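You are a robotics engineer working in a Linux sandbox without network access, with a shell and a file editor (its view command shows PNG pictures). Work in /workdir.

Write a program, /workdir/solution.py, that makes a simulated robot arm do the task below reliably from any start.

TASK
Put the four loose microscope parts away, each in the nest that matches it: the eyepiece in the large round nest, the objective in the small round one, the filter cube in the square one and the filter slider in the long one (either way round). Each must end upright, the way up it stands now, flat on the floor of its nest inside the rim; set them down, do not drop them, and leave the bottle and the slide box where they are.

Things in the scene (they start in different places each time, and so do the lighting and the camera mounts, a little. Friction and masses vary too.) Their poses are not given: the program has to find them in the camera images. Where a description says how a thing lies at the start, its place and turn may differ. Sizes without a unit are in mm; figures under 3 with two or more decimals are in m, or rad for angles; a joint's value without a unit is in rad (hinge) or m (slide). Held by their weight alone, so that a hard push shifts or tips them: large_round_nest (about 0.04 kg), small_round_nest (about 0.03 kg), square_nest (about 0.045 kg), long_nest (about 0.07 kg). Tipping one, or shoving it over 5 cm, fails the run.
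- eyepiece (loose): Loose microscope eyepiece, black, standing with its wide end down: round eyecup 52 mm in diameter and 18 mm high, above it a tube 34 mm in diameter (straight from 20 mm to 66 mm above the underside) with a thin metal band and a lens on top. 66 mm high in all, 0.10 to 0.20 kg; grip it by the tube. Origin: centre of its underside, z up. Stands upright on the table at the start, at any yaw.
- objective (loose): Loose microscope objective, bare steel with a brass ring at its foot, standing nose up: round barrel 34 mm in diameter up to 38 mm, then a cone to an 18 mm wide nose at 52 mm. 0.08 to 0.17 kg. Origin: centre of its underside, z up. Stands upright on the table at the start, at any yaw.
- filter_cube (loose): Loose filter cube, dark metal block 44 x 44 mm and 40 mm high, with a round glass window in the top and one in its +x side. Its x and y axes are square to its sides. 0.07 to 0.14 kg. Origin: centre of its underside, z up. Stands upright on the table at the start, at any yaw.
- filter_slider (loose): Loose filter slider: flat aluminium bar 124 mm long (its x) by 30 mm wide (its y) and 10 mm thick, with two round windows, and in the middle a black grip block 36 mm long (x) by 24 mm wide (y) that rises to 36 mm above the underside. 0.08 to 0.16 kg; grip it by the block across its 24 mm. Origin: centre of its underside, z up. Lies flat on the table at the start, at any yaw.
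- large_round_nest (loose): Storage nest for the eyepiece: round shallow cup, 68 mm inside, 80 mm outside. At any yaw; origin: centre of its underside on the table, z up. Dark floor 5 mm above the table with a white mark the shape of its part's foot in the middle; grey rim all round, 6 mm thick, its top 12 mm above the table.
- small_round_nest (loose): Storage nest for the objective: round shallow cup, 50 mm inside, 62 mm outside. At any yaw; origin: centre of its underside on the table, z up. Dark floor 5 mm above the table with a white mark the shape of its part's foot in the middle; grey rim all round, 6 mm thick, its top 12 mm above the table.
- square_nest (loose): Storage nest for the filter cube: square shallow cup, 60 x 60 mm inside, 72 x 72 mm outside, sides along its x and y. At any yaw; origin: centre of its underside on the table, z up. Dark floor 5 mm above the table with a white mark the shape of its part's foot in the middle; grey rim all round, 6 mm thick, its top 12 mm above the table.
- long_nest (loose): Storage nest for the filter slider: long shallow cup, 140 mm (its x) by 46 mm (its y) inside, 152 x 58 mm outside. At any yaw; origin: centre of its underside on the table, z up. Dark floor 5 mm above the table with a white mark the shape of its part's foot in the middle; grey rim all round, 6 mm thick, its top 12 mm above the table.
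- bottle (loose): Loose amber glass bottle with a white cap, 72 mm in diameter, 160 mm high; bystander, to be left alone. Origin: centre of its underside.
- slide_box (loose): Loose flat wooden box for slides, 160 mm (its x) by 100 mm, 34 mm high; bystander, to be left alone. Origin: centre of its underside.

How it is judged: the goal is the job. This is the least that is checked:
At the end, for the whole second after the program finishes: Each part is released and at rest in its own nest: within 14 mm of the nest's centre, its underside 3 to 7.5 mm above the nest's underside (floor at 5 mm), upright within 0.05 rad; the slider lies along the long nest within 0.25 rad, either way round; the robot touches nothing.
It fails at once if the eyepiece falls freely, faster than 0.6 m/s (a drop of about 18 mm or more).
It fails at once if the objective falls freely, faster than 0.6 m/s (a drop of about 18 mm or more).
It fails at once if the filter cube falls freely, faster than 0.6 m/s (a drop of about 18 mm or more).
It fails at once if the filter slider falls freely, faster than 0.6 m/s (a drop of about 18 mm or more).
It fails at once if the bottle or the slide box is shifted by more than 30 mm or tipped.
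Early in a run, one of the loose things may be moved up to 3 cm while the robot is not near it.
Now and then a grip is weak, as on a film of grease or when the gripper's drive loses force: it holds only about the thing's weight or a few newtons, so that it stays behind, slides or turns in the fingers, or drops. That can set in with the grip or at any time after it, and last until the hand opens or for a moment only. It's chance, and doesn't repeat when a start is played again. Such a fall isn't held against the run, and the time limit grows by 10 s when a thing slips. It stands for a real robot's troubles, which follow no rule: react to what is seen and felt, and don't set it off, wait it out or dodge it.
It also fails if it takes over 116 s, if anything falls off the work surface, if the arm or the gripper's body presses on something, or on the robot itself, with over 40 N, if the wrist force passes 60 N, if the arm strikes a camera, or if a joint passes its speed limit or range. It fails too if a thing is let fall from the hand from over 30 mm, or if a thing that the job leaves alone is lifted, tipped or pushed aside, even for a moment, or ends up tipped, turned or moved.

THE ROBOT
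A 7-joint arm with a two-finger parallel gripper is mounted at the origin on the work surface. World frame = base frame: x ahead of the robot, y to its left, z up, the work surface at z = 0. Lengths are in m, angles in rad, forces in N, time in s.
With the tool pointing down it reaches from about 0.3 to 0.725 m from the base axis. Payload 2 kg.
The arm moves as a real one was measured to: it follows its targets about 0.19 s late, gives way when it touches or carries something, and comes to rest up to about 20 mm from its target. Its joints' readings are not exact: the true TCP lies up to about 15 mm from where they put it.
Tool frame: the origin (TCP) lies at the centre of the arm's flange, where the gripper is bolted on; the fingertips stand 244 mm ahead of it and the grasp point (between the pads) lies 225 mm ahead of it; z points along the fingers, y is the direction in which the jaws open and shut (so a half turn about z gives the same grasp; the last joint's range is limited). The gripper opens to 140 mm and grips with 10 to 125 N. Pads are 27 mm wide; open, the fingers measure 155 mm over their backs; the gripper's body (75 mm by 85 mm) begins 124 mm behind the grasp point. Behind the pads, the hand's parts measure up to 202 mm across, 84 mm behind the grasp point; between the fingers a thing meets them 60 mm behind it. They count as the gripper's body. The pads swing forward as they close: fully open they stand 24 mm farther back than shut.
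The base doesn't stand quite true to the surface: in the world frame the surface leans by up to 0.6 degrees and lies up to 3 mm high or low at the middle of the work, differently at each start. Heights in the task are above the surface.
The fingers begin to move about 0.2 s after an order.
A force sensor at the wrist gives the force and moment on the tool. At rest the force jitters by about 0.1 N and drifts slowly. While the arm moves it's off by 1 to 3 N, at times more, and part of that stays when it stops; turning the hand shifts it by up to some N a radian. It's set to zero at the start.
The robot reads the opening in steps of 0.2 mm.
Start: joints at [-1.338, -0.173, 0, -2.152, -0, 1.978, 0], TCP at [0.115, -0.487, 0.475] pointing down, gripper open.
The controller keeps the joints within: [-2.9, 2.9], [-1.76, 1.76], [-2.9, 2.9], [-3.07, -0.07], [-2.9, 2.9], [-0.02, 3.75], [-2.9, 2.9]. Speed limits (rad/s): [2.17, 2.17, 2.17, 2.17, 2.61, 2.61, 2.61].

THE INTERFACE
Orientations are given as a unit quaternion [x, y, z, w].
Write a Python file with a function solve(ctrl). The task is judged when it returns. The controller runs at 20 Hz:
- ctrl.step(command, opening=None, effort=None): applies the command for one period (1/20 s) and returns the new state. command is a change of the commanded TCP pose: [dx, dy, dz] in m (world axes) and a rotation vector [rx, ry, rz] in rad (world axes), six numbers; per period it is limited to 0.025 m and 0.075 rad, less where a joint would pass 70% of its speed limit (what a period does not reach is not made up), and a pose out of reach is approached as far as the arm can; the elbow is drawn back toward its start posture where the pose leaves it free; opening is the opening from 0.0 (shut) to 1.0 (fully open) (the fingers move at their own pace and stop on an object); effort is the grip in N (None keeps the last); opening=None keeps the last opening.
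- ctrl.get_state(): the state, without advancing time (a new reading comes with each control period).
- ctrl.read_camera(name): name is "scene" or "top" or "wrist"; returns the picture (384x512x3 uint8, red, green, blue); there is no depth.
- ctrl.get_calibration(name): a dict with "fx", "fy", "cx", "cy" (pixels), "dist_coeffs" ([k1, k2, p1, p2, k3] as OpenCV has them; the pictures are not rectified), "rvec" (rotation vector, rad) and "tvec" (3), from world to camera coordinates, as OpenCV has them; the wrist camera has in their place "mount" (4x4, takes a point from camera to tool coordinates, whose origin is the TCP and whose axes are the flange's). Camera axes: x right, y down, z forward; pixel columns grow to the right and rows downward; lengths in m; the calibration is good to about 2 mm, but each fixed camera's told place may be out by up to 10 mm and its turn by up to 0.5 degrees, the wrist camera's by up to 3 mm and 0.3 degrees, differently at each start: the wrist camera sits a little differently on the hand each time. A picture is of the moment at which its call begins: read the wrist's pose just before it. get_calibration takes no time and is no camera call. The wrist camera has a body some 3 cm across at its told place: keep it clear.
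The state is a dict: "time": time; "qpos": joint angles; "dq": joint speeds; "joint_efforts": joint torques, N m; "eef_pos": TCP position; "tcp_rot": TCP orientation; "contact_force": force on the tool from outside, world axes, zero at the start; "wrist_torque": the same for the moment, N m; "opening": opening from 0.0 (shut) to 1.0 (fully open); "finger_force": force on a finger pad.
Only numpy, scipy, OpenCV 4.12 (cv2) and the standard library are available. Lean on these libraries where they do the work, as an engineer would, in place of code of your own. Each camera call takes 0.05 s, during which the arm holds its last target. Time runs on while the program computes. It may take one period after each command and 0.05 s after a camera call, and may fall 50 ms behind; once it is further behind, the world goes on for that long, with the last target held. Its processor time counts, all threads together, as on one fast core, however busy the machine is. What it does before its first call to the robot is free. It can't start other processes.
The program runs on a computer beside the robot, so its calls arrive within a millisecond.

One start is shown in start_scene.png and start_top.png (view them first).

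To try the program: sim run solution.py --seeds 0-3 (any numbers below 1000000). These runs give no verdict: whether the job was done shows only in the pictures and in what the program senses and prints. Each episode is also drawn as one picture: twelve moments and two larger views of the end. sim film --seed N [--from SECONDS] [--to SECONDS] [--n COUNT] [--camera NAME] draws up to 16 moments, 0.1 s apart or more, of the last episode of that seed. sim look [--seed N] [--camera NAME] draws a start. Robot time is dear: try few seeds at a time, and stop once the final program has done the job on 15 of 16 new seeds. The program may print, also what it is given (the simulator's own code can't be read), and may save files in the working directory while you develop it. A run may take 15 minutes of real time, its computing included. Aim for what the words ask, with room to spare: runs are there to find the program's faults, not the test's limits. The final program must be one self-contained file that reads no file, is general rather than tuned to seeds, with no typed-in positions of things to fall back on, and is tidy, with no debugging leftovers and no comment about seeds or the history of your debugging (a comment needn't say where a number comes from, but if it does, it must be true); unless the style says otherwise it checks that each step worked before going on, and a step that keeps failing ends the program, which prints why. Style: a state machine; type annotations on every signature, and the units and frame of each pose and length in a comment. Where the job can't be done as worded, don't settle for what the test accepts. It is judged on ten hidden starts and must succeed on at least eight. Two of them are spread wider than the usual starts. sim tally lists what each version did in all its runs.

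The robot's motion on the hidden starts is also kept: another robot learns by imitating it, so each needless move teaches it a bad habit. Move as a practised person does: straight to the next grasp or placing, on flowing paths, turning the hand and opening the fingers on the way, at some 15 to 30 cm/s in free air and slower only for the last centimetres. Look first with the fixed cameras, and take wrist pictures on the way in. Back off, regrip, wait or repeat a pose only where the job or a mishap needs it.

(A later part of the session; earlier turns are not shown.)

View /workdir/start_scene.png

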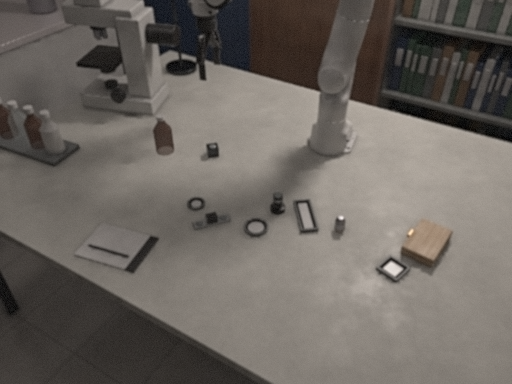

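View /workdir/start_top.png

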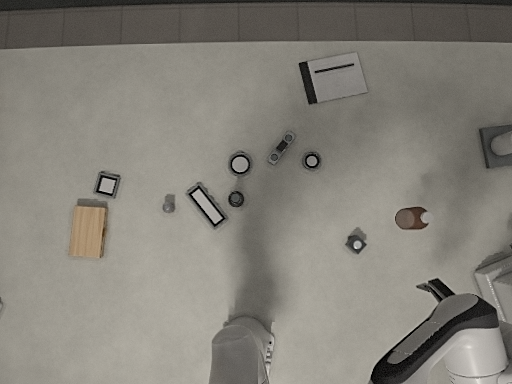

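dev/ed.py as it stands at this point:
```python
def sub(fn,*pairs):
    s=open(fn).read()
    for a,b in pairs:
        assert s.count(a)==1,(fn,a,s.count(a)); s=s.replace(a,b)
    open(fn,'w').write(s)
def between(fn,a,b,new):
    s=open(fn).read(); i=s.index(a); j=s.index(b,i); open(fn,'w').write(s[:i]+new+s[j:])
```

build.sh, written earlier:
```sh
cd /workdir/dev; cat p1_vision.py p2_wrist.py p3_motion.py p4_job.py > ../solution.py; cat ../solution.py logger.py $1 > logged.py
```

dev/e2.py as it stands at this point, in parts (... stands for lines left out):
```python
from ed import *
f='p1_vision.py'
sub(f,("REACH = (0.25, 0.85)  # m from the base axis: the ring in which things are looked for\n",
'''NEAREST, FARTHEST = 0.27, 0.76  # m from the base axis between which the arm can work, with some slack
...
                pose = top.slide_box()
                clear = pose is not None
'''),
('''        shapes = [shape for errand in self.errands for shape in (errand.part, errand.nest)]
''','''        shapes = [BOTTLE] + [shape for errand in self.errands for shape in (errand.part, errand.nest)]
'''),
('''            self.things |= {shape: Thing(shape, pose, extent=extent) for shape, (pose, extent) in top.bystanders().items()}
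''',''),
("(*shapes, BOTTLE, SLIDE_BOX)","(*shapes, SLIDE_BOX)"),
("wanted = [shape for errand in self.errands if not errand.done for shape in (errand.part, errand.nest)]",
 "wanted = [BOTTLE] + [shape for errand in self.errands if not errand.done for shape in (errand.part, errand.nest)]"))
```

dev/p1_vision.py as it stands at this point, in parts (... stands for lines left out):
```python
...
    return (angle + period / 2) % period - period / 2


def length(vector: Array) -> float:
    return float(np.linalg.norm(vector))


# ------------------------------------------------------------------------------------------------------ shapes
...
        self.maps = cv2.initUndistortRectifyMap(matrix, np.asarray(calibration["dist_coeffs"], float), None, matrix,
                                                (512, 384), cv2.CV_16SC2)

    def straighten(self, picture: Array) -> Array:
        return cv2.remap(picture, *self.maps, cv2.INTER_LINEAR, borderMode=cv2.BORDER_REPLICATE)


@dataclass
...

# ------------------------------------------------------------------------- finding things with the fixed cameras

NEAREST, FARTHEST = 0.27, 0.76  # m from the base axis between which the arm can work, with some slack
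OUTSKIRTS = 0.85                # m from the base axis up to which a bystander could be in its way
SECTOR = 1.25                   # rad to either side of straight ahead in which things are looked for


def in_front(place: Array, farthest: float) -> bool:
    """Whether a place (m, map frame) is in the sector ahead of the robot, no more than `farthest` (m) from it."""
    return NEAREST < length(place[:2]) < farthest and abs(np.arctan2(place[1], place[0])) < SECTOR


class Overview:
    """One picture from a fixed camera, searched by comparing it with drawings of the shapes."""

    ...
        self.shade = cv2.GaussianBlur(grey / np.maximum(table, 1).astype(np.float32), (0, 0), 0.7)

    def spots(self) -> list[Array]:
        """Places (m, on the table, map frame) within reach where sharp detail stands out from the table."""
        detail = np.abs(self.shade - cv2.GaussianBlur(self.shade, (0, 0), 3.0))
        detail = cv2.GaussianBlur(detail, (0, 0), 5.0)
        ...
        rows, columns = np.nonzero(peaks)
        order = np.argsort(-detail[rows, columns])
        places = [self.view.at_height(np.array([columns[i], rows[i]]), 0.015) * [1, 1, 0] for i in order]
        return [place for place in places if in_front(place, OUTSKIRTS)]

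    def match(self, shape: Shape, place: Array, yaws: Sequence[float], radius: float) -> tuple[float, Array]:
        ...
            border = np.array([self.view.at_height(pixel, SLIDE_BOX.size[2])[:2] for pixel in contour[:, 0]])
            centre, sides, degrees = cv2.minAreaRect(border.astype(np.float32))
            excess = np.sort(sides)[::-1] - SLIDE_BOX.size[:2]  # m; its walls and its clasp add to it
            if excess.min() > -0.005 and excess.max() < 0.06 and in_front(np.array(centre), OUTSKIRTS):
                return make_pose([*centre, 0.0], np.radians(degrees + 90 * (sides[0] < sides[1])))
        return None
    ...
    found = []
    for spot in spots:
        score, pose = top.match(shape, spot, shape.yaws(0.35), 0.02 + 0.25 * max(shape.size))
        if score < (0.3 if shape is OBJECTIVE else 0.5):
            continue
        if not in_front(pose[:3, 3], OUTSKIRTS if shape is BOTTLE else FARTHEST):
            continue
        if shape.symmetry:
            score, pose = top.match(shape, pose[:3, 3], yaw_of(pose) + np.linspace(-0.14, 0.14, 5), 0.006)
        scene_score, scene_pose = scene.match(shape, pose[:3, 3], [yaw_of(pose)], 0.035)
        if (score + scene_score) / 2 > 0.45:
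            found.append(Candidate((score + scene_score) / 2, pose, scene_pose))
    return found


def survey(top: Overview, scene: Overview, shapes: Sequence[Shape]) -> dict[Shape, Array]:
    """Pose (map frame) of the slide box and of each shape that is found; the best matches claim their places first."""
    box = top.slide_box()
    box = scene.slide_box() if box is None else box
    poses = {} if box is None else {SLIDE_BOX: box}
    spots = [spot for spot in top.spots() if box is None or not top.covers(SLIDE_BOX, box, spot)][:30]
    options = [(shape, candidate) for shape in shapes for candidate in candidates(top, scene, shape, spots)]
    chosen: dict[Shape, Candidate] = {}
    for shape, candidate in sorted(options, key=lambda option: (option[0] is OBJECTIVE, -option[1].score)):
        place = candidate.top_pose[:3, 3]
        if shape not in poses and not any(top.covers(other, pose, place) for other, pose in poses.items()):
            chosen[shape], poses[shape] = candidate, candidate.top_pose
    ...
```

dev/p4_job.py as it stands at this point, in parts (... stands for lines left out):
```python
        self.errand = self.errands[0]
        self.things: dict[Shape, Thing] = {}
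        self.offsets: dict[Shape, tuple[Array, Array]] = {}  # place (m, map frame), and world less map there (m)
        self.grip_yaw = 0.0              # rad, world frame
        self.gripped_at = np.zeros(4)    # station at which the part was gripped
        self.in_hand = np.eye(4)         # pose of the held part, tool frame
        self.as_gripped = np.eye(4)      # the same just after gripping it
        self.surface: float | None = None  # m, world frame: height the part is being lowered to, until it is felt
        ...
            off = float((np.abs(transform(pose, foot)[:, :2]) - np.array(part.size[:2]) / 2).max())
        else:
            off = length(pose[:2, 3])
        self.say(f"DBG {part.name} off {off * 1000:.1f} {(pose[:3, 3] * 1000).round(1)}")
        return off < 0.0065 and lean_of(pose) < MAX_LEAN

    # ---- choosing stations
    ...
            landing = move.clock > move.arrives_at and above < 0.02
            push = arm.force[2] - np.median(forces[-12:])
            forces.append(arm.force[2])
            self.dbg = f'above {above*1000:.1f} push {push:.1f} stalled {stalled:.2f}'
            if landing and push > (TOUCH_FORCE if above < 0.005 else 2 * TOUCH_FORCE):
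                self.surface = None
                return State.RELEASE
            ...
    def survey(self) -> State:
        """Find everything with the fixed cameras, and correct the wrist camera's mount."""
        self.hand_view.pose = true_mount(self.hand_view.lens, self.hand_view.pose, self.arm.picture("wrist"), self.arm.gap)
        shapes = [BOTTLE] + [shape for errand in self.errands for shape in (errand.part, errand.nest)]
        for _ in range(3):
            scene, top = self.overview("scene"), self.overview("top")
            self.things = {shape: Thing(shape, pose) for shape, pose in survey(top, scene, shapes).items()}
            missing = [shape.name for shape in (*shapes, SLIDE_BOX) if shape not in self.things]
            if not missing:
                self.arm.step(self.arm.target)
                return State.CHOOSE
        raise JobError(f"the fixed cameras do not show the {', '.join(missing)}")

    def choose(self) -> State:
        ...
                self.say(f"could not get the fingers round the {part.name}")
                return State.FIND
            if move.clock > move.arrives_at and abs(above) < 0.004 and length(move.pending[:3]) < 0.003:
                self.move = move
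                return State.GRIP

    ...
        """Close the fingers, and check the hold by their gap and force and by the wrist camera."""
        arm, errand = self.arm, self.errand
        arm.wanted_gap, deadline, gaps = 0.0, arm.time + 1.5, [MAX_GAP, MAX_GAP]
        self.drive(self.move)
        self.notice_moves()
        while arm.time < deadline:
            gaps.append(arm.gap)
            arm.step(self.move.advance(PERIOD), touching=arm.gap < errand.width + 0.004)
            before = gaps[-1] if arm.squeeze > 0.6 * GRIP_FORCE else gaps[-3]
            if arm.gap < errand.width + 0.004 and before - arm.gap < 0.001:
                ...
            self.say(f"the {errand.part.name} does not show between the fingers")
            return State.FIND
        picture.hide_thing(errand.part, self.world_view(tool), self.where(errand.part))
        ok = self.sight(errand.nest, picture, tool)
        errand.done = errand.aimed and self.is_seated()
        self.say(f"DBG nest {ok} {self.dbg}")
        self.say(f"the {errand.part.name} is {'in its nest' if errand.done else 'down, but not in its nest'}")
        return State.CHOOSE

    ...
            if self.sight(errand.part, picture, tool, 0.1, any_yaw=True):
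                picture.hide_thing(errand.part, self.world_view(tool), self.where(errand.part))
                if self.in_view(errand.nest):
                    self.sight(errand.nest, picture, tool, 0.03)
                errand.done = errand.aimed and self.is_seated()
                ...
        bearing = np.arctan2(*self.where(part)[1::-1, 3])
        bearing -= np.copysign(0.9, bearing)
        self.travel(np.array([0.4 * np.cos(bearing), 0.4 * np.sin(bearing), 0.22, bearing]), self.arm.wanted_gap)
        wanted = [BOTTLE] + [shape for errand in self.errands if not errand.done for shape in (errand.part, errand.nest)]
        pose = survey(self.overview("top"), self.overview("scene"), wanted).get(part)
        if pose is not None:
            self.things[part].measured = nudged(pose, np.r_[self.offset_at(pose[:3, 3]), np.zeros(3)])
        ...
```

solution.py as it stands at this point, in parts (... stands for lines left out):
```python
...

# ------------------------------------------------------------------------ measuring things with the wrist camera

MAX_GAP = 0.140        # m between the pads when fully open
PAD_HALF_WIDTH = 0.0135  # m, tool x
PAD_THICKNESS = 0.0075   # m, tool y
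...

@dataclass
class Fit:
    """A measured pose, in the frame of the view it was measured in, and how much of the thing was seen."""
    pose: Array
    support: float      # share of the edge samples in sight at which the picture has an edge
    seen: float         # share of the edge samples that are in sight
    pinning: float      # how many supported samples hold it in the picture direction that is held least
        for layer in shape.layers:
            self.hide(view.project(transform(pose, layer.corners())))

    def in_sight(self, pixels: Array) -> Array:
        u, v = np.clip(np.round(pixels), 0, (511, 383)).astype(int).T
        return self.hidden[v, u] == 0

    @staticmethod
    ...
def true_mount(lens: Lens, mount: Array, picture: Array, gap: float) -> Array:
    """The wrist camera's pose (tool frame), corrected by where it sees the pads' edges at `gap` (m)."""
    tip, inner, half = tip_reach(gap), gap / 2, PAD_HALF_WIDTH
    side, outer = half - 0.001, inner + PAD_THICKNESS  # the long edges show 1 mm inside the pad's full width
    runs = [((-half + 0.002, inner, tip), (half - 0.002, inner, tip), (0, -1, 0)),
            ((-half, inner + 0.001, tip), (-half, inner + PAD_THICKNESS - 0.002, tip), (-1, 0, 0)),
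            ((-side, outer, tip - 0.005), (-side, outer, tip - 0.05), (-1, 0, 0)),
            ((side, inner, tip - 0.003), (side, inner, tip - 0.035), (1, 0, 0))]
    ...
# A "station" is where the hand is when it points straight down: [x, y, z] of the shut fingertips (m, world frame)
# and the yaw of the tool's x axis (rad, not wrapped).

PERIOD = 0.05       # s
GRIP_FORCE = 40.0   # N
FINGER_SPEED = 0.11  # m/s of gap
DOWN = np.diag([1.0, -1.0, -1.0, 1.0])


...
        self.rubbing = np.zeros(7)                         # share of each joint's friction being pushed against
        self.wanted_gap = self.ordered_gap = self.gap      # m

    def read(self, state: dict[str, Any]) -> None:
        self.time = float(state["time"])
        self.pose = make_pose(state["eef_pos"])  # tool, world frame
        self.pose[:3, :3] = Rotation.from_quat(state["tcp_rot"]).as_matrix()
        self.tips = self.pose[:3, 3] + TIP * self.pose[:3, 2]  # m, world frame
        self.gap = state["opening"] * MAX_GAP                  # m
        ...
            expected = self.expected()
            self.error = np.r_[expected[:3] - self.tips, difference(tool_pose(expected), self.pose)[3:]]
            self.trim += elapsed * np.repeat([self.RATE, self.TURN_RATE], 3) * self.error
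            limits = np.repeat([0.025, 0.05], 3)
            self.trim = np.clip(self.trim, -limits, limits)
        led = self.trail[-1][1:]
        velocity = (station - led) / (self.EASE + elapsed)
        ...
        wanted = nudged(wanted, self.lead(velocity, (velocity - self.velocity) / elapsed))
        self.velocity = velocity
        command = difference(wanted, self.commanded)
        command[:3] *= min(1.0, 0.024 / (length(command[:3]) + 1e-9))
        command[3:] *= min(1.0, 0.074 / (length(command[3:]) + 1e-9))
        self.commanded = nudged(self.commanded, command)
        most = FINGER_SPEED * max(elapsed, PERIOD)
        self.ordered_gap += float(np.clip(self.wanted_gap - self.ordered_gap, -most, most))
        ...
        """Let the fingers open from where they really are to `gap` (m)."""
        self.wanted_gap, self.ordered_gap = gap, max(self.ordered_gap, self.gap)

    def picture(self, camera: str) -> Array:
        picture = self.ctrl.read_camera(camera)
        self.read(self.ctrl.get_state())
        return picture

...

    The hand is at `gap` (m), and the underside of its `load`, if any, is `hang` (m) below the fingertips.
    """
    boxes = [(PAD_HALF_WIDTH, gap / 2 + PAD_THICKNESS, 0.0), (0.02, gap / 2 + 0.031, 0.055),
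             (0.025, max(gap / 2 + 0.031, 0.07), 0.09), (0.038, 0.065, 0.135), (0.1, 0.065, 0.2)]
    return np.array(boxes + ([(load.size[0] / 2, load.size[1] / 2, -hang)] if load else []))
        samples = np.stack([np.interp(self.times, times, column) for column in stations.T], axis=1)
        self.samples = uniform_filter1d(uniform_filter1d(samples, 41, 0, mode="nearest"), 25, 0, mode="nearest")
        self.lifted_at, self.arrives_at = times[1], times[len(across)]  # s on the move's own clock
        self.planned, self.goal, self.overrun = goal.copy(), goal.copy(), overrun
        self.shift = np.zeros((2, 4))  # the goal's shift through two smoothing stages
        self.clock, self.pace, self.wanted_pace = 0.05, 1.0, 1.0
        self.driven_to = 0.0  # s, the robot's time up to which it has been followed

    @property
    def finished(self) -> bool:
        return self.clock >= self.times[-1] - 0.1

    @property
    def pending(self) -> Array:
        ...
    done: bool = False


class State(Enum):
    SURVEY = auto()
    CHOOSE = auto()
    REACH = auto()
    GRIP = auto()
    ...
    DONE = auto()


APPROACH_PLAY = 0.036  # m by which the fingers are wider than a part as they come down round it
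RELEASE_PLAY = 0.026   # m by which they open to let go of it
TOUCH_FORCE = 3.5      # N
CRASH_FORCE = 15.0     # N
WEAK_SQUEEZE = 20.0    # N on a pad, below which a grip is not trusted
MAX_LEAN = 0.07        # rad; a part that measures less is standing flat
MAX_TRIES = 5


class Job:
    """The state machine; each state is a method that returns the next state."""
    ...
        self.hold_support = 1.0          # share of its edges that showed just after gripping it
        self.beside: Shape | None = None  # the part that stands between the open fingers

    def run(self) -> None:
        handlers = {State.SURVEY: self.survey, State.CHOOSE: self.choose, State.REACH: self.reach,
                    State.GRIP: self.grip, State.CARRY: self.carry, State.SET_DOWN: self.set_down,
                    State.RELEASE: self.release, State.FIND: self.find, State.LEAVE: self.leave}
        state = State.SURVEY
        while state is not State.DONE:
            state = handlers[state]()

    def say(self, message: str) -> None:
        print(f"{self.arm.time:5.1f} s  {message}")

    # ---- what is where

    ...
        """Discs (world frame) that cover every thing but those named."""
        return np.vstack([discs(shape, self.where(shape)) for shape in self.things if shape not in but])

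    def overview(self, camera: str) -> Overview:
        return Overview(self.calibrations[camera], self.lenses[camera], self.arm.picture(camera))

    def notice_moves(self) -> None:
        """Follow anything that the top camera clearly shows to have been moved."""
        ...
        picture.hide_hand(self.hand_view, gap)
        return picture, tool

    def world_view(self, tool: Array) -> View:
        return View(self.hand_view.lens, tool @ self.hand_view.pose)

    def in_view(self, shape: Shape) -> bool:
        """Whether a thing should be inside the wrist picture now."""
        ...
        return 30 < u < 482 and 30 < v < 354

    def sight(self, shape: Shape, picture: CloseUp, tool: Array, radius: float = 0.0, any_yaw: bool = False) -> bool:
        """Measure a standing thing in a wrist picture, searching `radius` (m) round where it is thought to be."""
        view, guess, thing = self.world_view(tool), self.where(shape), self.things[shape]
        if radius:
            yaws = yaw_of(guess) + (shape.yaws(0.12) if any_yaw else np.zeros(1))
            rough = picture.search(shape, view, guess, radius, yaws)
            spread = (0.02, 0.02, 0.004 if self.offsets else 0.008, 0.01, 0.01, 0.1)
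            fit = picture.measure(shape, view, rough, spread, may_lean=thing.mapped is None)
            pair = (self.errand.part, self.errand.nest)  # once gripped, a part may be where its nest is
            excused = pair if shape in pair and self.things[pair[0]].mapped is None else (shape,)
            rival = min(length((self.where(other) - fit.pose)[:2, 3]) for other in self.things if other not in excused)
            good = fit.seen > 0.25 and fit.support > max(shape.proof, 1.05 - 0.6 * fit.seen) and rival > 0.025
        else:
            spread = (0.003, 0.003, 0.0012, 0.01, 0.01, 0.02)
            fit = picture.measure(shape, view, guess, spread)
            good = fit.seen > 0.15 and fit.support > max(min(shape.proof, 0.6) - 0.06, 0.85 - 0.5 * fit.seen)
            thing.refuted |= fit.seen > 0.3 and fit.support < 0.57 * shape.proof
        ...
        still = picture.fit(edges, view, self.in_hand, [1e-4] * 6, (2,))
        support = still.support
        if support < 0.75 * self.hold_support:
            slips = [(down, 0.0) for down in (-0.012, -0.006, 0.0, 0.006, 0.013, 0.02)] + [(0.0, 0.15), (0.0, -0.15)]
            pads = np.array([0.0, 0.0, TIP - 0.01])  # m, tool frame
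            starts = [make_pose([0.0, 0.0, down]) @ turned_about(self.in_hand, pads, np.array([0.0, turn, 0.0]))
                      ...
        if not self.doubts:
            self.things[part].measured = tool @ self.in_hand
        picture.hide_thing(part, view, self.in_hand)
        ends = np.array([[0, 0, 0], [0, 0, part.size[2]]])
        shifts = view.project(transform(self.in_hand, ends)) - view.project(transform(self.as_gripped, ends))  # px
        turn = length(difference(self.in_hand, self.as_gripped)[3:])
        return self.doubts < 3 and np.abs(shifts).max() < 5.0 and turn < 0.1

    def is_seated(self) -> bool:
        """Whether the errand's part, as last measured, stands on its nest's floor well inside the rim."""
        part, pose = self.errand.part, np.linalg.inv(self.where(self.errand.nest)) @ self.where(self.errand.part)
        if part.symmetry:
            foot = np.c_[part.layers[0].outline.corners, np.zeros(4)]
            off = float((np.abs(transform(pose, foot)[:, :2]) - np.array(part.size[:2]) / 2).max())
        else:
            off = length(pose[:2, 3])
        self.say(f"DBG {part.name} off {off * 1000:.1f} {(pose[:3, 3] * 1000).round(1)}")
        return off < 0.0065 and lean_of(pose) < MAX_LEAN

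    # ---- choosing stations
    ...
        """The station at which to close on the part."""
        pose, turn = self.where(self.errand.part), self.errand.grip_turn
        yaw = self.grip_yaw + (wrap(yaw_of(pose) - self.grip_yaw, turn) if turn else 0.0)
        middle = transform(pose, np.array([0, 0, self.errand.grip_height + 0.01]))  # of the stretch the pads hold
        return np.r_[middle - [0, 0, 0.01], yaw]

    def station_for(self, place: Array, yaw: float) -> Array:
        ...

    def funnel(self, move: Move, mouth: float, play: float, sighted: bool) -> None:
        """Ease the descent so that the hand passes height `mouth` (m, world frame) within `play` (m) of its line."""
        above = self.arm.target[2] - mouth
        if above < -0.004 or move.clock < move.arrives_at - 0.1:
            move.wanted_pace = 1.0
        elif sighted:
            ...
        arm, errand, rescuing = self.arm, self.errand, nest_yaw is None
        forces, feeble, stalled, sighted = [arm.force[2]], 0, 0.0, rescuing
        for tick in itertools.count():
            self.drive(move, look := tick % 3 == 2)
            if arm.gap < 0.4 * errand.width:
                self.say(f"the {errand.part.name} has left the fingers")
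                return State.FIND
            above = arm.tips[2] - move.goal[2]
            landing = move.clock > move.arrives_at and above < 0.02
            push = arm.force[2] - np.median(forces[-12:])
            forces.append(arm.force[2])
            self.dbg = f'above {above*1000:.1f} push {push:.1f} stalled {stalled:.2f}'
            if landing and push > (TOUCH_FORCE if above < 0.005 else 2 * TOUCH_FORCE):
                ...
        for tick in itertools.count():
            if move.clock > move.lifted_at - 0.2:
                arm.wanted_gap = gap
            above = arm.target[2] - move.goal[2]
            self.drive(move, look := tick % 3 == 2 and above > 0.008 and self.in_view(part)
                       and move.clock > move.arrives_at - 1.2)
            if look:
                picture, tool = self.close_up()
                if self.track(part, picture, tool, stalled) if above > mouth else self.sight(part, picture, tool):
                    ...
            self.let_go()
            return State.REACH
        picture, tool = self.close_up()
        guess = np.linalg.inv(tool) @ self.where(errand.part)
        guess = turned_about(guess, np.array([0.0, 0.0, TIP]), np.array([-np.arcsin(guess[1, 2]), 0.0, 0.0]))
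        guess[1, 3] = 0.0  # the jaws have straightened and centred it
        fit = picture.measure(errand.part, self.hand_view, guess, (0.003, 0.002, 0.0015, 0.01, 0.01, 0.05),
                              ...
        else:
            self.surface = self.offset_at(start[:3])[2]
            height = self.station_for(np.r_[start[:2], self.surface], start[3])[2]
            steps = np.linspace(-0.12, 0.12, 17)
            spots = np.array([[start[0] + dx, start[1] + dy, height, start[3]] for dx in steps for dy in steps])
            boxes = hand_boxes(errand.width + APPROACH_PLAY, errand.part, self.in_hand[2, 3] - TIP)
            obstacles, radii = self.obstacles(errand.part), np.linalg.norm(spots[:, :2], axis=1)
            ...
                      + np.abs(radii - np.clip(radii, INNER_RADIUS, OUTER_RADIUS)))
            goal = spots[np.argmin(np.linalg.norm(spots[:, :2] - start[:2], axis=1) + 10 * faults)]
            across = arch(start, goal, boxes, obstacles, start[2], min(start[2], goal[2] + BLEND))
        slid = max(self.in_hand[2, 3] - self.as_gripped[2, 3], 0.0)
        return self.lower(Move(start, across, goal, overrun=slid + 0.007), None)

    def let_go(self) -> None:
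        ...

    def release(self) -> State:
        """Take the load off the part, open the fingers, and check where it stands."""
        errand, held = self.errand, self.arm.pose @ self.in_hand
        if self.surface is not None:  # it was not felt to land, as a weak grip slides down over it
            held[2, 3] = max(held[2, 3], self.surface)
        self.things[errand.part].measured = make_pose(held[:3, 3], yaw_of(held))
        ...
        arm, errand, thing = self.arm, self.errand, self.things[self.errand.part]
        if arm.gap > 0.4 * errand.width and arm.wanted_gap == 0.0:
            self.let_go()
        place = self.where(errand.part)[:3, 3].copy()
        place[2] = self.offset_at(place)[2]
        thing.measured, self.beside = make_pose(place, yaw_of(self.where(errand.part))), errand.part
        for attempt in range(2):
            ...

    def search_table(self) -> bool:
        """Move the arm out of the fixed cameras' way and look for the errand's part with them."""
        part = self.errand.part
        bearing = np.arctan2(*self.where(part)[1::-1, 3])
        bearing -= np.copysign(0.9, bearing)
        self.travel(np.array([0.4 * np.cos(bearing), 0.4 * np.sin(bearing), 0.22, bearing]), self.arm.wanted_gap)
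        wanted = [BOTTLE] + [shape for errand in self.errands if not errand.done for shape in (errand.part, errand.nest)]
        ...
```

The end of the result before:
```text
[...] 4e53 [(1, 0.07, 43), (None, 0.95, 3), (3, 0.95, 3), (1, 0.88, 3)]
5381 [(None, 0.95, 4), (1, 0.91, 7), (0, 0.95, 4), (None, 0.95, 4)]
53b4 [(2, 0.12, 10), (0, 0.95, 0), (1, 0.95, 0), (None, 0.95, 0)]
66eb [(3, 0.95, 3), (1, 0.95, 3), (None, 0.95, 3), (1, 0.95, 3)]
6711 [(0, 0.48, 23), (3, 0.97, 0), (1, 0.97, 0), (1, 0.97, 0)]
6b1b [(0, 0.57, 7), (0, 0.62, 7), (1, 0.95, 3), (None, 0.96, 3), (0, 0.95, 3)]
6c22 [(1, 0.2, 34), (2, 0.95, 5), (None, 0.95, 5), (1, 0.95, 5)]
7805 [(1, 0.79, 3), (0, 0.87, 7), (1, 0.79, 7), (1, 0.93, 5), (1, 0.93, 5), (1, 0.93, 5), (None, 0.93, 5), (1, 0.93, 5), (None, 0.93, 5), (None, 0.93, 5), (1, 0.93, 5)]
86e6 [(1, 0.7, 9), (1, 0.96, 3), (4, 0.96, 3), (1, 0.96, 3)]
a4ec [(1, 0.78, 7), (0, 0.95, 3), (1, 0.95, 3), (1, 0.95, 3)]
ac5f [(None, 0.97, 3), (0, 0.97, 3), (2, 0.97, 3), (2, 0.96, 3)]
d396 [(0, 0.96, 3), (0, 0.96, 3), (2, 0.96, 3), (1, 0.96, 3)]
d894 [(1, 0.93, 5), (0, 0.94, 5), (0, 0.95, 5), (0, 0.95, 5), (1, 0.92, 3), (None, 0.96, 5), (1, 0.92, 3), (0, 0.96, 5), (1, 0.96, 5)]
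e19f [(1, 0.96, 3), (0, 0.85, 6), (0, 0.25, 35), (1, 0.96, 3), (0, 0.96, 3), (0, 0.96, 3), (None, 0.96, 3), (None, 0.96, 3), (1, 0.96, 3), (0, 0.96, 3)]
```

```bash
cd /workdir/dev && cat > e3.py <<'E'
from ed import *
f='p1_vision.py'
between(f,"NEAREST, FARTHEST =","class Overview:",'''NEAREST, FARTHEST = 0.27, 0.76  # m from the base axis between which the arm can work, with some slack
SECTOR = 1.25                   # rad to either side of straight ahead in which parts and nests are looked for
OUTSKIRTS = 0.88                # m from the base axis up to which a bystander could be in the arm's way


def is_workable(place: Array) -> bool:
    """Whether a place (m, map frame) is one where a part or a nest could be."""
    return NEAREST < length(place[:2]) < FARTHEST and abs(np.arctan2(place[1], place[0])) < SECTOR


''')
sub(f,("[place for place in places if in_front(place, OUTSKIRTS)]","[place for place in places if NEAREST < length(place) < OUTSKIRTS and place[0] > 0.1]"),
("in_front(np.array(centre), OUTSKIRTS)","length(centre) < OUTSKIRTS"),
("        if score < (0.3 if shape is OBJECTIVE else 0.5):\n            continue\n        if not in_front(pose[:3, 3], OUTSKIRTS if shape is BOTTLE else FARTHEST):\n",
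 "        if score < (0.3 if shape is OBJECTIVE else 0.5) or not (shape is BOTTLE or is_workable(pose[:3, 3])):\n"),
("/ 2 > 0.45:","/ 2 > 0.38:"),
('''(m, on the table, map frame) within reach where''','''(m, on the table, map frame) ahead of the robot where'''),
('''    chosen: dict[Shape, Candidate] = {}
    for shape, candidate in sorted(options, key=lambda option: (option[0] is OBJECTIVE, -option[1].score)):
''','''    options.sort(key=lambda option: (option[0] is OBJECTIVE, -option[1].score))  # much looks like the plain objective
    chosen: dict[Shape, Candidate] = {}
    for shape, candidate in options:
'''),
('''    """Pose (map frame) of the slide box and of each shape that is found; the best matches claim their places first."""''',
 '''    """Pose (map frame) of the slide box and of each shape found; the best matches claim their places first."""'''),
('''def length(vector: Array) -> float:
''','''def length(vector: Array) -> float:
    """Euclidean length, in the vector's own unit."""
'''),
('''    def straighten(self, picture: Array) -> Array:
''','''    def straighten(self, picture: Array) -> Array:
        """The picture without its lens distortion."""
'''))
f='p4_job.py'
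sub(f,('''        self.say(f"DBG {part.name} off {off * 1000:.1f} {(pose[:3, 3] * 1000).round(1)}")\n''',''),
('''            self.dbg = f'above {above*1000:.1f} push {push:.1f} stalled {stalled:.2f}'\n''',''),
('''        self.say(f"DBG nest {ok} {self.dbg}")\n''',''),
("ok = self.sight(errand.nest","self.sight(errand.nest"),
('''        self.grip_yaw = 0.0              # rad, world frame
''','''        self.grip_yaw = 0.0              # rad, world frame
        self.approach: Move | None = None  # the reach whose last millimetres are run while the fingers close
'''),
("self.move = move","self.approach = move"),("self.drive(self.move)","self.drive(self.approach)"),("self.move.advance","self.approach.advance"),
('''        shapes = [BOTTLE] + [shape for errand in self.errands for shape in (errand.part, errand.nest)]
''','''        shapes = [shape for errand in self.errands for shape in (errand.part, errand.nest)]
'''),
("survey(top, scene, shapes).items()}","survey(top, scene, [*shapes, BOTTLE]).items()}"),
("for shape in (*shapes, SLIDE_BOX) if","for shape in shapes if"),
('''            if not missing:
''','''            if not missing:
                for bystander in {BOTTLE, SLIDE_BOX} - self.things.keys():
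                    self.say(f"the {bystander.name} does not show within the arm's reach")
'''),
('''wanted = [BOTTLE] + [shape''','wanted = [shape'),
('self.overview("scene"), wanted)','self.overview("scene"), [*wanted, BOTTLE])'))
E
python3 e3.py && sh build.sh && python3 t16.py | cut -c1-150; awk 'length>120{print FILENAME":"FNR": "$0}' p?_*.py
```

```text
097e t 0.38 16 d 1 [0.94 0.84 0.88 0.93 0.93 0.93 0.92 0.93 0.96] [0.   0.   0.   0.   0.   0.   0.   0.   0.46] 0.06 ('square nest', 'large round nes
0a6f t 0.45 19 d 1 [0.93 0.8  0.86 0.94 0.93 0.94 0.92 0.92 0.94] [0.  0.  0.  0.  0.  0.  0.  0.  0.4] 0.07 ('square nest', 'large round nest') [0.31
1763 t 0.49 22 d 1 [0.9  0.75 0.85 0.78 0.93 0.93 0.93 0.86 0.93] [0.   0.   0.   0.   0.   0.   0.   0.   0.38] 0.10 ('square nest', 'large round nes
1910 t 0.44 20 d 0 [0.93 0.84 0.91 0.9  0.91 0.91 0.92 0.9  0.95] [0.  0.  0.  0.  0.  0.  0.  0.  0.4] 0.08 ('square nest', 'large round nest') [0.34
1e85 t 0.41 18 d 0 [0.89 0.74 0.9  0.67 0.96 0.93 0.94 0.95 0.93] [0.   0.49 0.   0.   0.   0.   0.   0.   0.  ] 0.06 ('filter cube', 'eyepiece') [0.0
4bf7 t 0.42 20 d 0 [0.92 0.81 0.9  0.94 0.87 0.9  0.9  0.94 0.95] [0.  0.  0.  0.  0.  0.  0.  0.  0.4] 0.10 ('large round nest', 'square nest') [-0.2
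4e53 t 0.40 18 d 0 [0.93 0.86 0.87 0.89 0.93 0.94 0.94 0.95 0.94] [0.   0.43 0.   0.   0.   0.   0.   0.   0.  ] 0.09 ('square nest', 'large round nes
5381 t 0.39 16 d 0 [0.91 0.66 0.91 0.93 0.93 0.95 0.95 0.92 0.95] [0 0 0 0 0 0 0 0 0] 0.09 ('square nest', 'large round nest') [-0.63 -0.27] True
53b4 t 0.41 18 d 0 [0.9  0.78 0.85 0.94 0.9  0.93 0.92 0.92 0.94] [0.   0.45 0.   0.   0.   0.   0.   0.   0.  ] 0.11 ('large round nest', 'square nes
66eb t 0.47 20 d 1 [0.92 0.76 0.92 0.87 0.89 0.93 0.85 0.93 0.93] [0.   0.   0.   0.   0.   0.   0.   0.   0.48] 0.10 ('large round nest', 'square nes
6711 t 0.41 18 d 1 [0.95 0.9  0.85 0.91 0.93 0.93 0.93 0.9  0.9 ] [0.   0.   0.   0.   0.   0.   0.   0.   0.39] 0.11 ('square nest', 'large round nes
6b1b t 0.43 20 d 0 [0.92 0.79 0.82 0.92 0.94 0.94 0.92 0.93 0.96] [0.   0.   0.   0.   0.   0.   0.   0.   0.42] 0.07 ('square nest', 'large round nes
6c22 t 0.42 19 d 0 [0.94 0.82 0.85 0.95 0.92 0.94 0.93 0.93 0.95] [0.   0.   0.   0.   0.   0.   0.   0.   0.41] 0.06 ('square nest', 'large round nes
7805 t 0.44 20 d 0 [0.93 0.77 0.91 0.96 0.95 0.92 0.91 0.96 0.92] [0.   0.   0.   0.   0.   0.   0.   0.   0.59] 0.07 ('square nest', 'large round nes
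86e6 t 0.43 18 d 0 [0.92 0.81 0.92 0.91 0.91 0.94 0.94 0.9  0.94] [0 0 0 0 0 0 0 0 0] 0.14 ('square nest', 'large round nest') [-1.13 -0.3 ] True
a4ec t 0.46 20 d 1 [0.92 0.81 0.9  0.95 0.94 0.93 0.93 0.93 0.96] [0 0 0 0 0 0 0 0 0] 0.09 ('square nest', 'large round nest') [-0.33 -0.85] True
ac5f t 0.43 18 d 0 [0.96 0.73 0.89 0.88 0.93 0.94 0.86 0.92 0.93] [0.   0.   0.   0.   0.   0.   0.   0.   0.49] 0.08 ('square nest', 'large round nes
d396 t 0.43 18 d 0 [0.94 0.78 0.84 0.94 0.93 0.95 0.95 0.94 0.94] [0.   0.48 0.   0.   0.   0.   0.   0.   0.41] 0.08 ('square nest', 'large round nes
d894 t 0.43 18 d 0 [0.94 0.81 0.94 0.9  0.91 0.91 0.94 0.92 0.94] [0.  0.  0.  0.  0.  0.  0.  0.  0.4] 0.09 ('square nest', 'large round nest') [ 0.5
e19f t 0.51 21 d 0 [0.91 0.79 0.92 0.93 0.9  0.91 0.91 0.93 0.91] [0.   0.   0.   0.   0.   0.   0.   0.   0.41] 0.10 ('square nest', 'large round nes
p2_old.py:113:         slope_u, slope_v = (cv2.Sobel(self.level, cv2.CV_32F, *axis, scale=1 / 8)[::2, ::2] for axis in ((1, 0), (0, 1)))
p2_wrist.py:114:         slope_u, slope_v = (cv2.Sobel(self.level, cv2.CV_32F, *axis, scale=1 / 8)[::2, ::2] for axis in ((1, 0), (0, 1)))
p4_job.py:240:         costs = (self.effort(self.arm.target[None], grips)[0] + self.crowding(grips, errand.width + APPROACH_PLAY, errand)
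p4_job.py:354:         self.hand_view.pose = true_mount(self.hand_view.lens, self.hand_view.pose, self.arm.picture("wrist"), self.arm.gap)
p4_job.py:391:             across = arch(start, goal, hand_boxes(gap), self.obstacles(), self.clear_height(), goal[2] + mouth + BLEND + 0.01)
p4_job.py:454:         blind = max(heading @ [np.cos(yaw), np.sin(yaw)], 0.0)  # with the camera trailing, the nest shows only from higher up
```

```bash
cd /workdir/dev && cat > e4.py <<'E'
from ed import *
sub('p2_wrist.py',
('''        slope_u, slope_v = (cv2.Sobel(self.level, cv2.CV_32F, *axis, scale=1 / 8)[::2, ::2] for axis in ((1, 0), (0, 1)))
''','''        slope_u, slope_v = (cv2.Sobel(self.level, cv2.CV_32F, *axis, scale=1 / 8)[::2, ::2]
                            for axis in ((1, 0), (0, 1)))
'''),
('''MAX_GAP = 0.140        # m''','''MAX_GAP = 0.140          # m'''),
('''    def in_sight(self, pixels: Array) -> Array:
''','''    def in_sight(self, pixels: Array) -> Array:
        """Which of the pixels are inside the picture and not blanked out."""
'''),
('''    side, outer = half - 0.001, inner + PAD_THICKNESS  # the long edges show 1 mm inside the pad's full width
''','''    side, outer = half - 0.001, inner + PAD_THICKNESS  # the long edges show 1 mm inside the pad's full width
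    # One pad's edges: start and end (m, tool frame), and the direction off the pad.
'''),
('''    """A measured pose, in the frame of the view it was measured in, and how much of the thing was seen."""
    pose: Array
''','''    """A measured pose and how much of the thing was seen."""
    pose: Array         # in the frame of the view it was measured in
'''))
sub('p3_motion.py',
('''GRIP_FORCE = 40.0   # N''','''GRIP_FORCE = 40.0    # N'''),('''PERIOD = 0.05       # s''','''PERIOD = 0.05        # s'''),
('''DOWN = np.diag([1.0, -1.0, -1.0, 1.0])''','''DOWN = np.diag([1.0, -1.0, -1.0, 1.0])  # pose (world frame) of a tool that points straight down at yaw 0'''),
('''    def read(self, state: dict[str, Any]) -> None:
        self.time = float(state["time"])
''','''    def read(self, state: dict[str, Any]) -> None:
        """Take in the controller's state."""
        self.time = float(state["time"])         # s
'''),
('''    def picture(self, camera: str) -> Array:
''','''    def picture(self, camera: str) -> Array:
        """Take a picture, and catch up with the time that this takes."""
'''),
('''    boxes = [(PAD_HALF_WIDTH''','''    boxes = [(PAD_HALF_WIDTH'''),
('''    def finished(self) -> bool:
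''','''    def finished(self) -> bool:
        """Whether the run has reached its end."""
'''),
('''        self.planned, self.goal, self.overrun = goal.copy(), goal.copy(), overrun
''','''        self.planned, self.goal = goal.copy(), goal.copy()  # stations: the goal as first given, and as it is now
        self.overrun = overrun
'''),
('''        self.clock, self.pace, self.wanted_pace = 0.05, 1.0, 1.0
''','''        self.clock = 0.05  # s
        self.pace = self.wanted_pace = 1.0  # rate of its clock as a share of real time
'''),
('''        command[:3] *= min(1.0, 0.024 / (length(command[:3]) + 1e-9))
        command[3:] *= min(1.0, 0.074 / (length(command[3:]) + 1e-9))
''','''        command[:3] *= min(1.0, 0.024 / (length(command[:3]) + 1e-9))  # m, within the controller's limit
        command[3:] *= min(1.0, 0.074 / (length(command[3:]) + 1e-9))  # rad, likewise
'''),
('''            limits = np.repeat([0.025, 0.05], 3)
''','''            limits = np.repeat([0.025, 0.05], 3)  # m and rad
'''))
f='p4_job.py'
sub(f,
('''        costs = (self.effort(self.arm.target[None], grips)[0] + self.crowding(grips, errand.width + APPROACH_PLAY, errand)
''','''        costs = (self.effort(self.arm.target[None], grips)[0]
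                 + self.crowding(grips, errand.width + APPROACH_PLAY, errand)
'''),
('''        self.hand_view.pose = true_mount(self.hand_view.lens, self.hand_view.pose, self.arm.picture("wrist"), self.arm.gap)
''','''        view = self.hand_view
        view.pose = true_mount(view.lens, view.pose, self.arm.picture("wrist"), self.arm.gap)
'''),
('''            across = arch(start, goal, hand_boxes(gap), self.obstacles(), self.clear_height(), goal[2] + mouth + BLEND + 0.01)
''','''            across = arch(start, goal, hand_boxes(gap), self.obstacles(), self.clear_height(),
                          goal[2] + mouth + BLEND + 0.01)
'''),
('''        blind = max(heading @ [np.cos(yaw), np.sin(yaw)], 0.0)  # with the camera trailing, the nest shows only from higher up
''','''        blind = max(heading @ [np.cos(yaw), np.sin(yaw)], 0.0)  # a trailing camera sees the nest only from higher up
'''),
('''class State(Enum):
''','''class State(Enum):
    """The steps of the job; see the methods of `Job` with the same names."""
'''),
('''    def run(self) -> None:
''','''    def run(self) -> None:
        """Step through the states until the job is done."""
'''),
('''    def say(self, message: str) -> None:
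''','''    def say(self, message: str) -> None:
        """Print a time-stamped report."""
'''),
('''    def overview(self, camera: str) -> Overview:
''','''    def overview(self, camera: str) -> Overview:
        """A fresh picture from a fixed camera."""
'''),
('''    def world_view(self, tool: Array) -> View:
''','''    def world_view(self, tool: Array) -> View:
        """The wrist camera's view (world frame) with the tool at a pose (world frame)."""
'''),
('''        """Measure a standing thing in a wrist picture, searching `radius` (m) round where it is thought to be."""
''','''        """Measure a standing thing in a wrist picture, searching `radius` (m) round where it is thought to be.

        `tool` is the tool's pose (world frame) for that picture, here and in `track` and `check_hold`.
        """
'''),
('''            spread = (0.02, 0.02, 0.004 if self.offsets else 0.008, 0.01, 0.01, 0.1)
''','''            spread = (0.02, 0.02, 0.004 if self.offsets else 0.008, 0.01, 0.01, 0.1)  # m and rad, world axes
'''),
('''            spread = (0.003, 0.003, 0.0012, 0.01, 0.01, 0.02)
''','''            spread = (0.003, 0.003, 0.0012, 0.01, 0.01, 0.02)  # m and rad, world axes
'''),
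('''            slips = [(down''','''            # Ways in which it may have slipped: m along the fingers, and rad about the line through the pads.
            slips = [(down'''),
('''        ends = np.array([[0, 0, 0], [0, 0, part.size[2]]])
''','''        ends = np.array([[0, 0, 0], [0, 0, part.size[2]]])  # m, part's frame
'''),
('''        part, pose = self.errand.part, np.linalg.inv(self.where(self.errand.nest)) @ self.where(self.errand.part)
''','''        part = self.errand.part
        pose = np.linalg.inv(self.where(self.errand.nest)) @ self.where(part)  # nest's frame
'''),
("return off < 0.0065 and","return off < MAX_OFF_CENTRE and"),
('''MAX_TRIES = 5
''','''MAX_OFF_CENTRE = 0.0065  # m that a part's foot may stand out from its nest's mark; the rim is 8 mm out
MAX_TRIES = 5          # per part
'''),
('''        middle = transform(pose, np.array([0, 0, self.errand.grip_height + 0.01]))  # of the stretch the pads hold
''','''        middle = transform(pose, np.array([0, 0, self.errand.grip_height + 0.01]))  # m, world frame: mid-pad
'''),
('''            above = arm.tips[2] - move.goal[2]
''','''            above = arm.tips[2] - move.goal[2]  # m
'''),
('''            push = arm.force[2] - np.median(forces[-12:])
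''','''            push = arm.force[2] - np.median(forces[-12:])  # N, upward
'''),
('''            above = arm.target[2] - move.goal[2]
            self.drive(move, look := tick % 3 == 2 and above > 0.008 and self.in_view(part)
                       and move.clock > move.arrives_at - 1.2)
''','''            above = arm.target[2] - move.goal[2]  # m
            look = tick % 3 == 2 and above > 0.008 and self.in_view(part) and move.clock > move.arrives_at - 1.2
            self.drive(move, look)
'''),
('''            self.drive(move, look := tick % 3 == 2)
''','''            look = tick % 3 == 2
            self.drive(move, look)
'''),
('''        guess = np.linalg.inv(tool) @ self.where(errand.part)
''','''        guess = np.linalg.inv(tool) @ self.where(errand.part)  # tool frame
'''),
('''            steps = np.linspace(-0.12, 0.12, 17)
''','''            steps = np.linspace(-0.12, 0.12, 17)  # m, world axes
'''),
('''        slid = max(self.in_hand[2, 3] - self.as_gripped[2, 3], 0.0)
''','''        slid = max(self.in_hand[2, 3] - self.as_gripped[2, 3], 0.0)  # m down the fingers
'''),
('''        errand, held = self.errand, self.arm.pose @ self.in_hand
''','''        errand, held = self.errand, self.arm.pose @ self.in_hand  # the part's pose, world frame
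'''),
('''        place = self.where(errand.part)[:3, 3].copy()
''','''        place = self.where(errand.part)[:3, 3].copy()  # m, world frame
'''),
('''        bearing = np.arctan2(*self.where(part)[1::-1, 3])
''','''        bearing = np.arctan2(*self.where(part)[1::-1, 3])  # rad about the base axis
'''),
('''        above = self.arm.target[2] - mouth
''','''        above = self.arm.target[2] - mouth  # m
'''))
between(f,"APPROACH_PLAY = ","\n\nclass Job",'''APPROACH_PLAY = 0.036    # m by which the fingers are wider than a part as they come down round it
RELEASE_PLAY = 0.026     # m by which they open to let go of it
TOUCH_FORCE = 3.5        # N
CRASH_FORCE = 15.0       # N
WEAK_SQUEEZE = 20.0      # N on a pad, below which a grip is not trusted
MAX_LEAN = 0.07          # rad; a part that measures less is standing flat
MAX_OFF_CENTRE = 0.0065  # m that a part's foot may stand out from its nest's mark; the rim is 8 mm out
MAX_TRIES = 5            # per part
''')
between(f,"        self.grip_yaw = 0.0 ","\n    def run",'''        self.grip_yaw = 0.0                # rad, world frame
        self.approach: Move | None = None  # the reach whose last millimetres are run while the fingers close
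        self.gripped_at = np.zeros(4)      # station at which the part was gripped
        self.in_hand = np.eye(4)           # pose of the held part, tool frame
        self.as_gripped = np.eye(4)        # the same just after gripping it
        self.surface: float | None = None  # m, world frame: height the part is being lowered to, until it is felt
        self.doubts = 0                    # pictures in a row that did not show the held part where it was
        self.hold_support = 1.0            # share of its edges that showed just after gripping it
        self.beside: Shape | None = None   # the part that stands between the open fingers
''')
E
python3 e4.py && sh build.sh && cd .. && awk 'length>120' solution.py; python3 -m pyflakes solution.py 2>&1 | head; grep -n -i -E "seed|dbg|debug|todo" solution.py; python3 - <<'E'
import ast,re
s=open('/workdir/solution.py').read();t=ast.parse(s)
for n in ast.walk(t):
    if isinstance(n,ast.FunctionDef):
        if n.returns is None or any(a.annotation is None and a.arg!='self' for a in n.args.args+([n.args.vararg] if n.args.vararg else [])): print('ann',n.name)
        if len(re.findall(r'\b'+n.name+r'\b',s))<2: print('unused',n.name)
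    if isinstance(n,(ast.Name)) and isinstance(n.ctx,ast.Store) and len(re.findall(r'\b'+n.id+r'\b',s))<2: print('unused',n.id)
    if isinstance(n,ast.Attribute) and isinstance(n.ctx,ast.Store) and len(re.findall(r'\b'+n.attr+r'\b',s))<2: print('unused',n.attr)
print(len(s.splitlines()))
E
sim run solution.py --seeds 21-24
```

```text
solution.py:1282:9: local variable 'arm' is assigned to but never used
1394
seed 21: ran (30.05 s, 0.4 s of it while the program computed)
  peaks (forces smoothed over 0.04 s; joint_speed as a share of its limit): {'wrist_N': 16.1, 'joint_speed': 0.49}
  printed:
      6.8 s  the eyepiece is in its nest
     14.1 s  the filter slider is in its nest
     20.3 s  the objective is in its nest
     27.9 s  the filter cube is in its nest
     28.8 s  all four parts are in their nests
seed 22: ran (29.25 s, 0.4 s of it while the program computed)
  peaks (forces smoothed over 0.04 s; joint_speed as a share of its limit): {'wrist_N': 8.56, 'joint_speed': 0.46}
  printed:
      6.7 s  the filter slider is in its nest
      9.3 s  the eyepiece has been moved
     15.0 s  the filter cube is in its nest
     21.6 s  the objective is in its nest
     27.1 s  the eyepiece is in its nest
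     27.9 s  all four parts are in their nests
seed 23: ran (26.64 s, 0.39 s of it while the program computed)
  peaks (forces smoothed over 0.04 s; joint_speed as a share of its limit): {'wrist_N': 6.55, 'joint_speed': 0.44}
  printed:
      6.5 s  the filter cube is in its nest
     12.4 s  the filter slider is in its nest
     18.8 s  the objective is in its nest
     24.4 s  the eyepiece is in its nest
     25.3 s  all four parts are in their nests
seed 24: ran (30.72 s, 0.38 s of it while the program computed)
  peaks (forces smoothed over 0.04 s; joint_speed as a share of its limit): {'wrist_N': 9.61, 'joint_speed': 0.51}
  printed:
      8.5 s  the filter cube is in its nest
     14.7 s  the eyepiece is in its nest
     22.5 s  the objective is in its nest
     28.6 s  the filter slider is in its nest
     29.4 s  all four parts are in their nests
seed 21 drawn, picture: /workdir/pics/film_40_21.png
seed 22 drawn, picture: /workdir/pics/film_40_22.png
seed 23 drawn, picture: /workdir/pics/film_40_23.png
seed 24 drawn, picture: /workdir/pics/film_40_24.png
4 run
```

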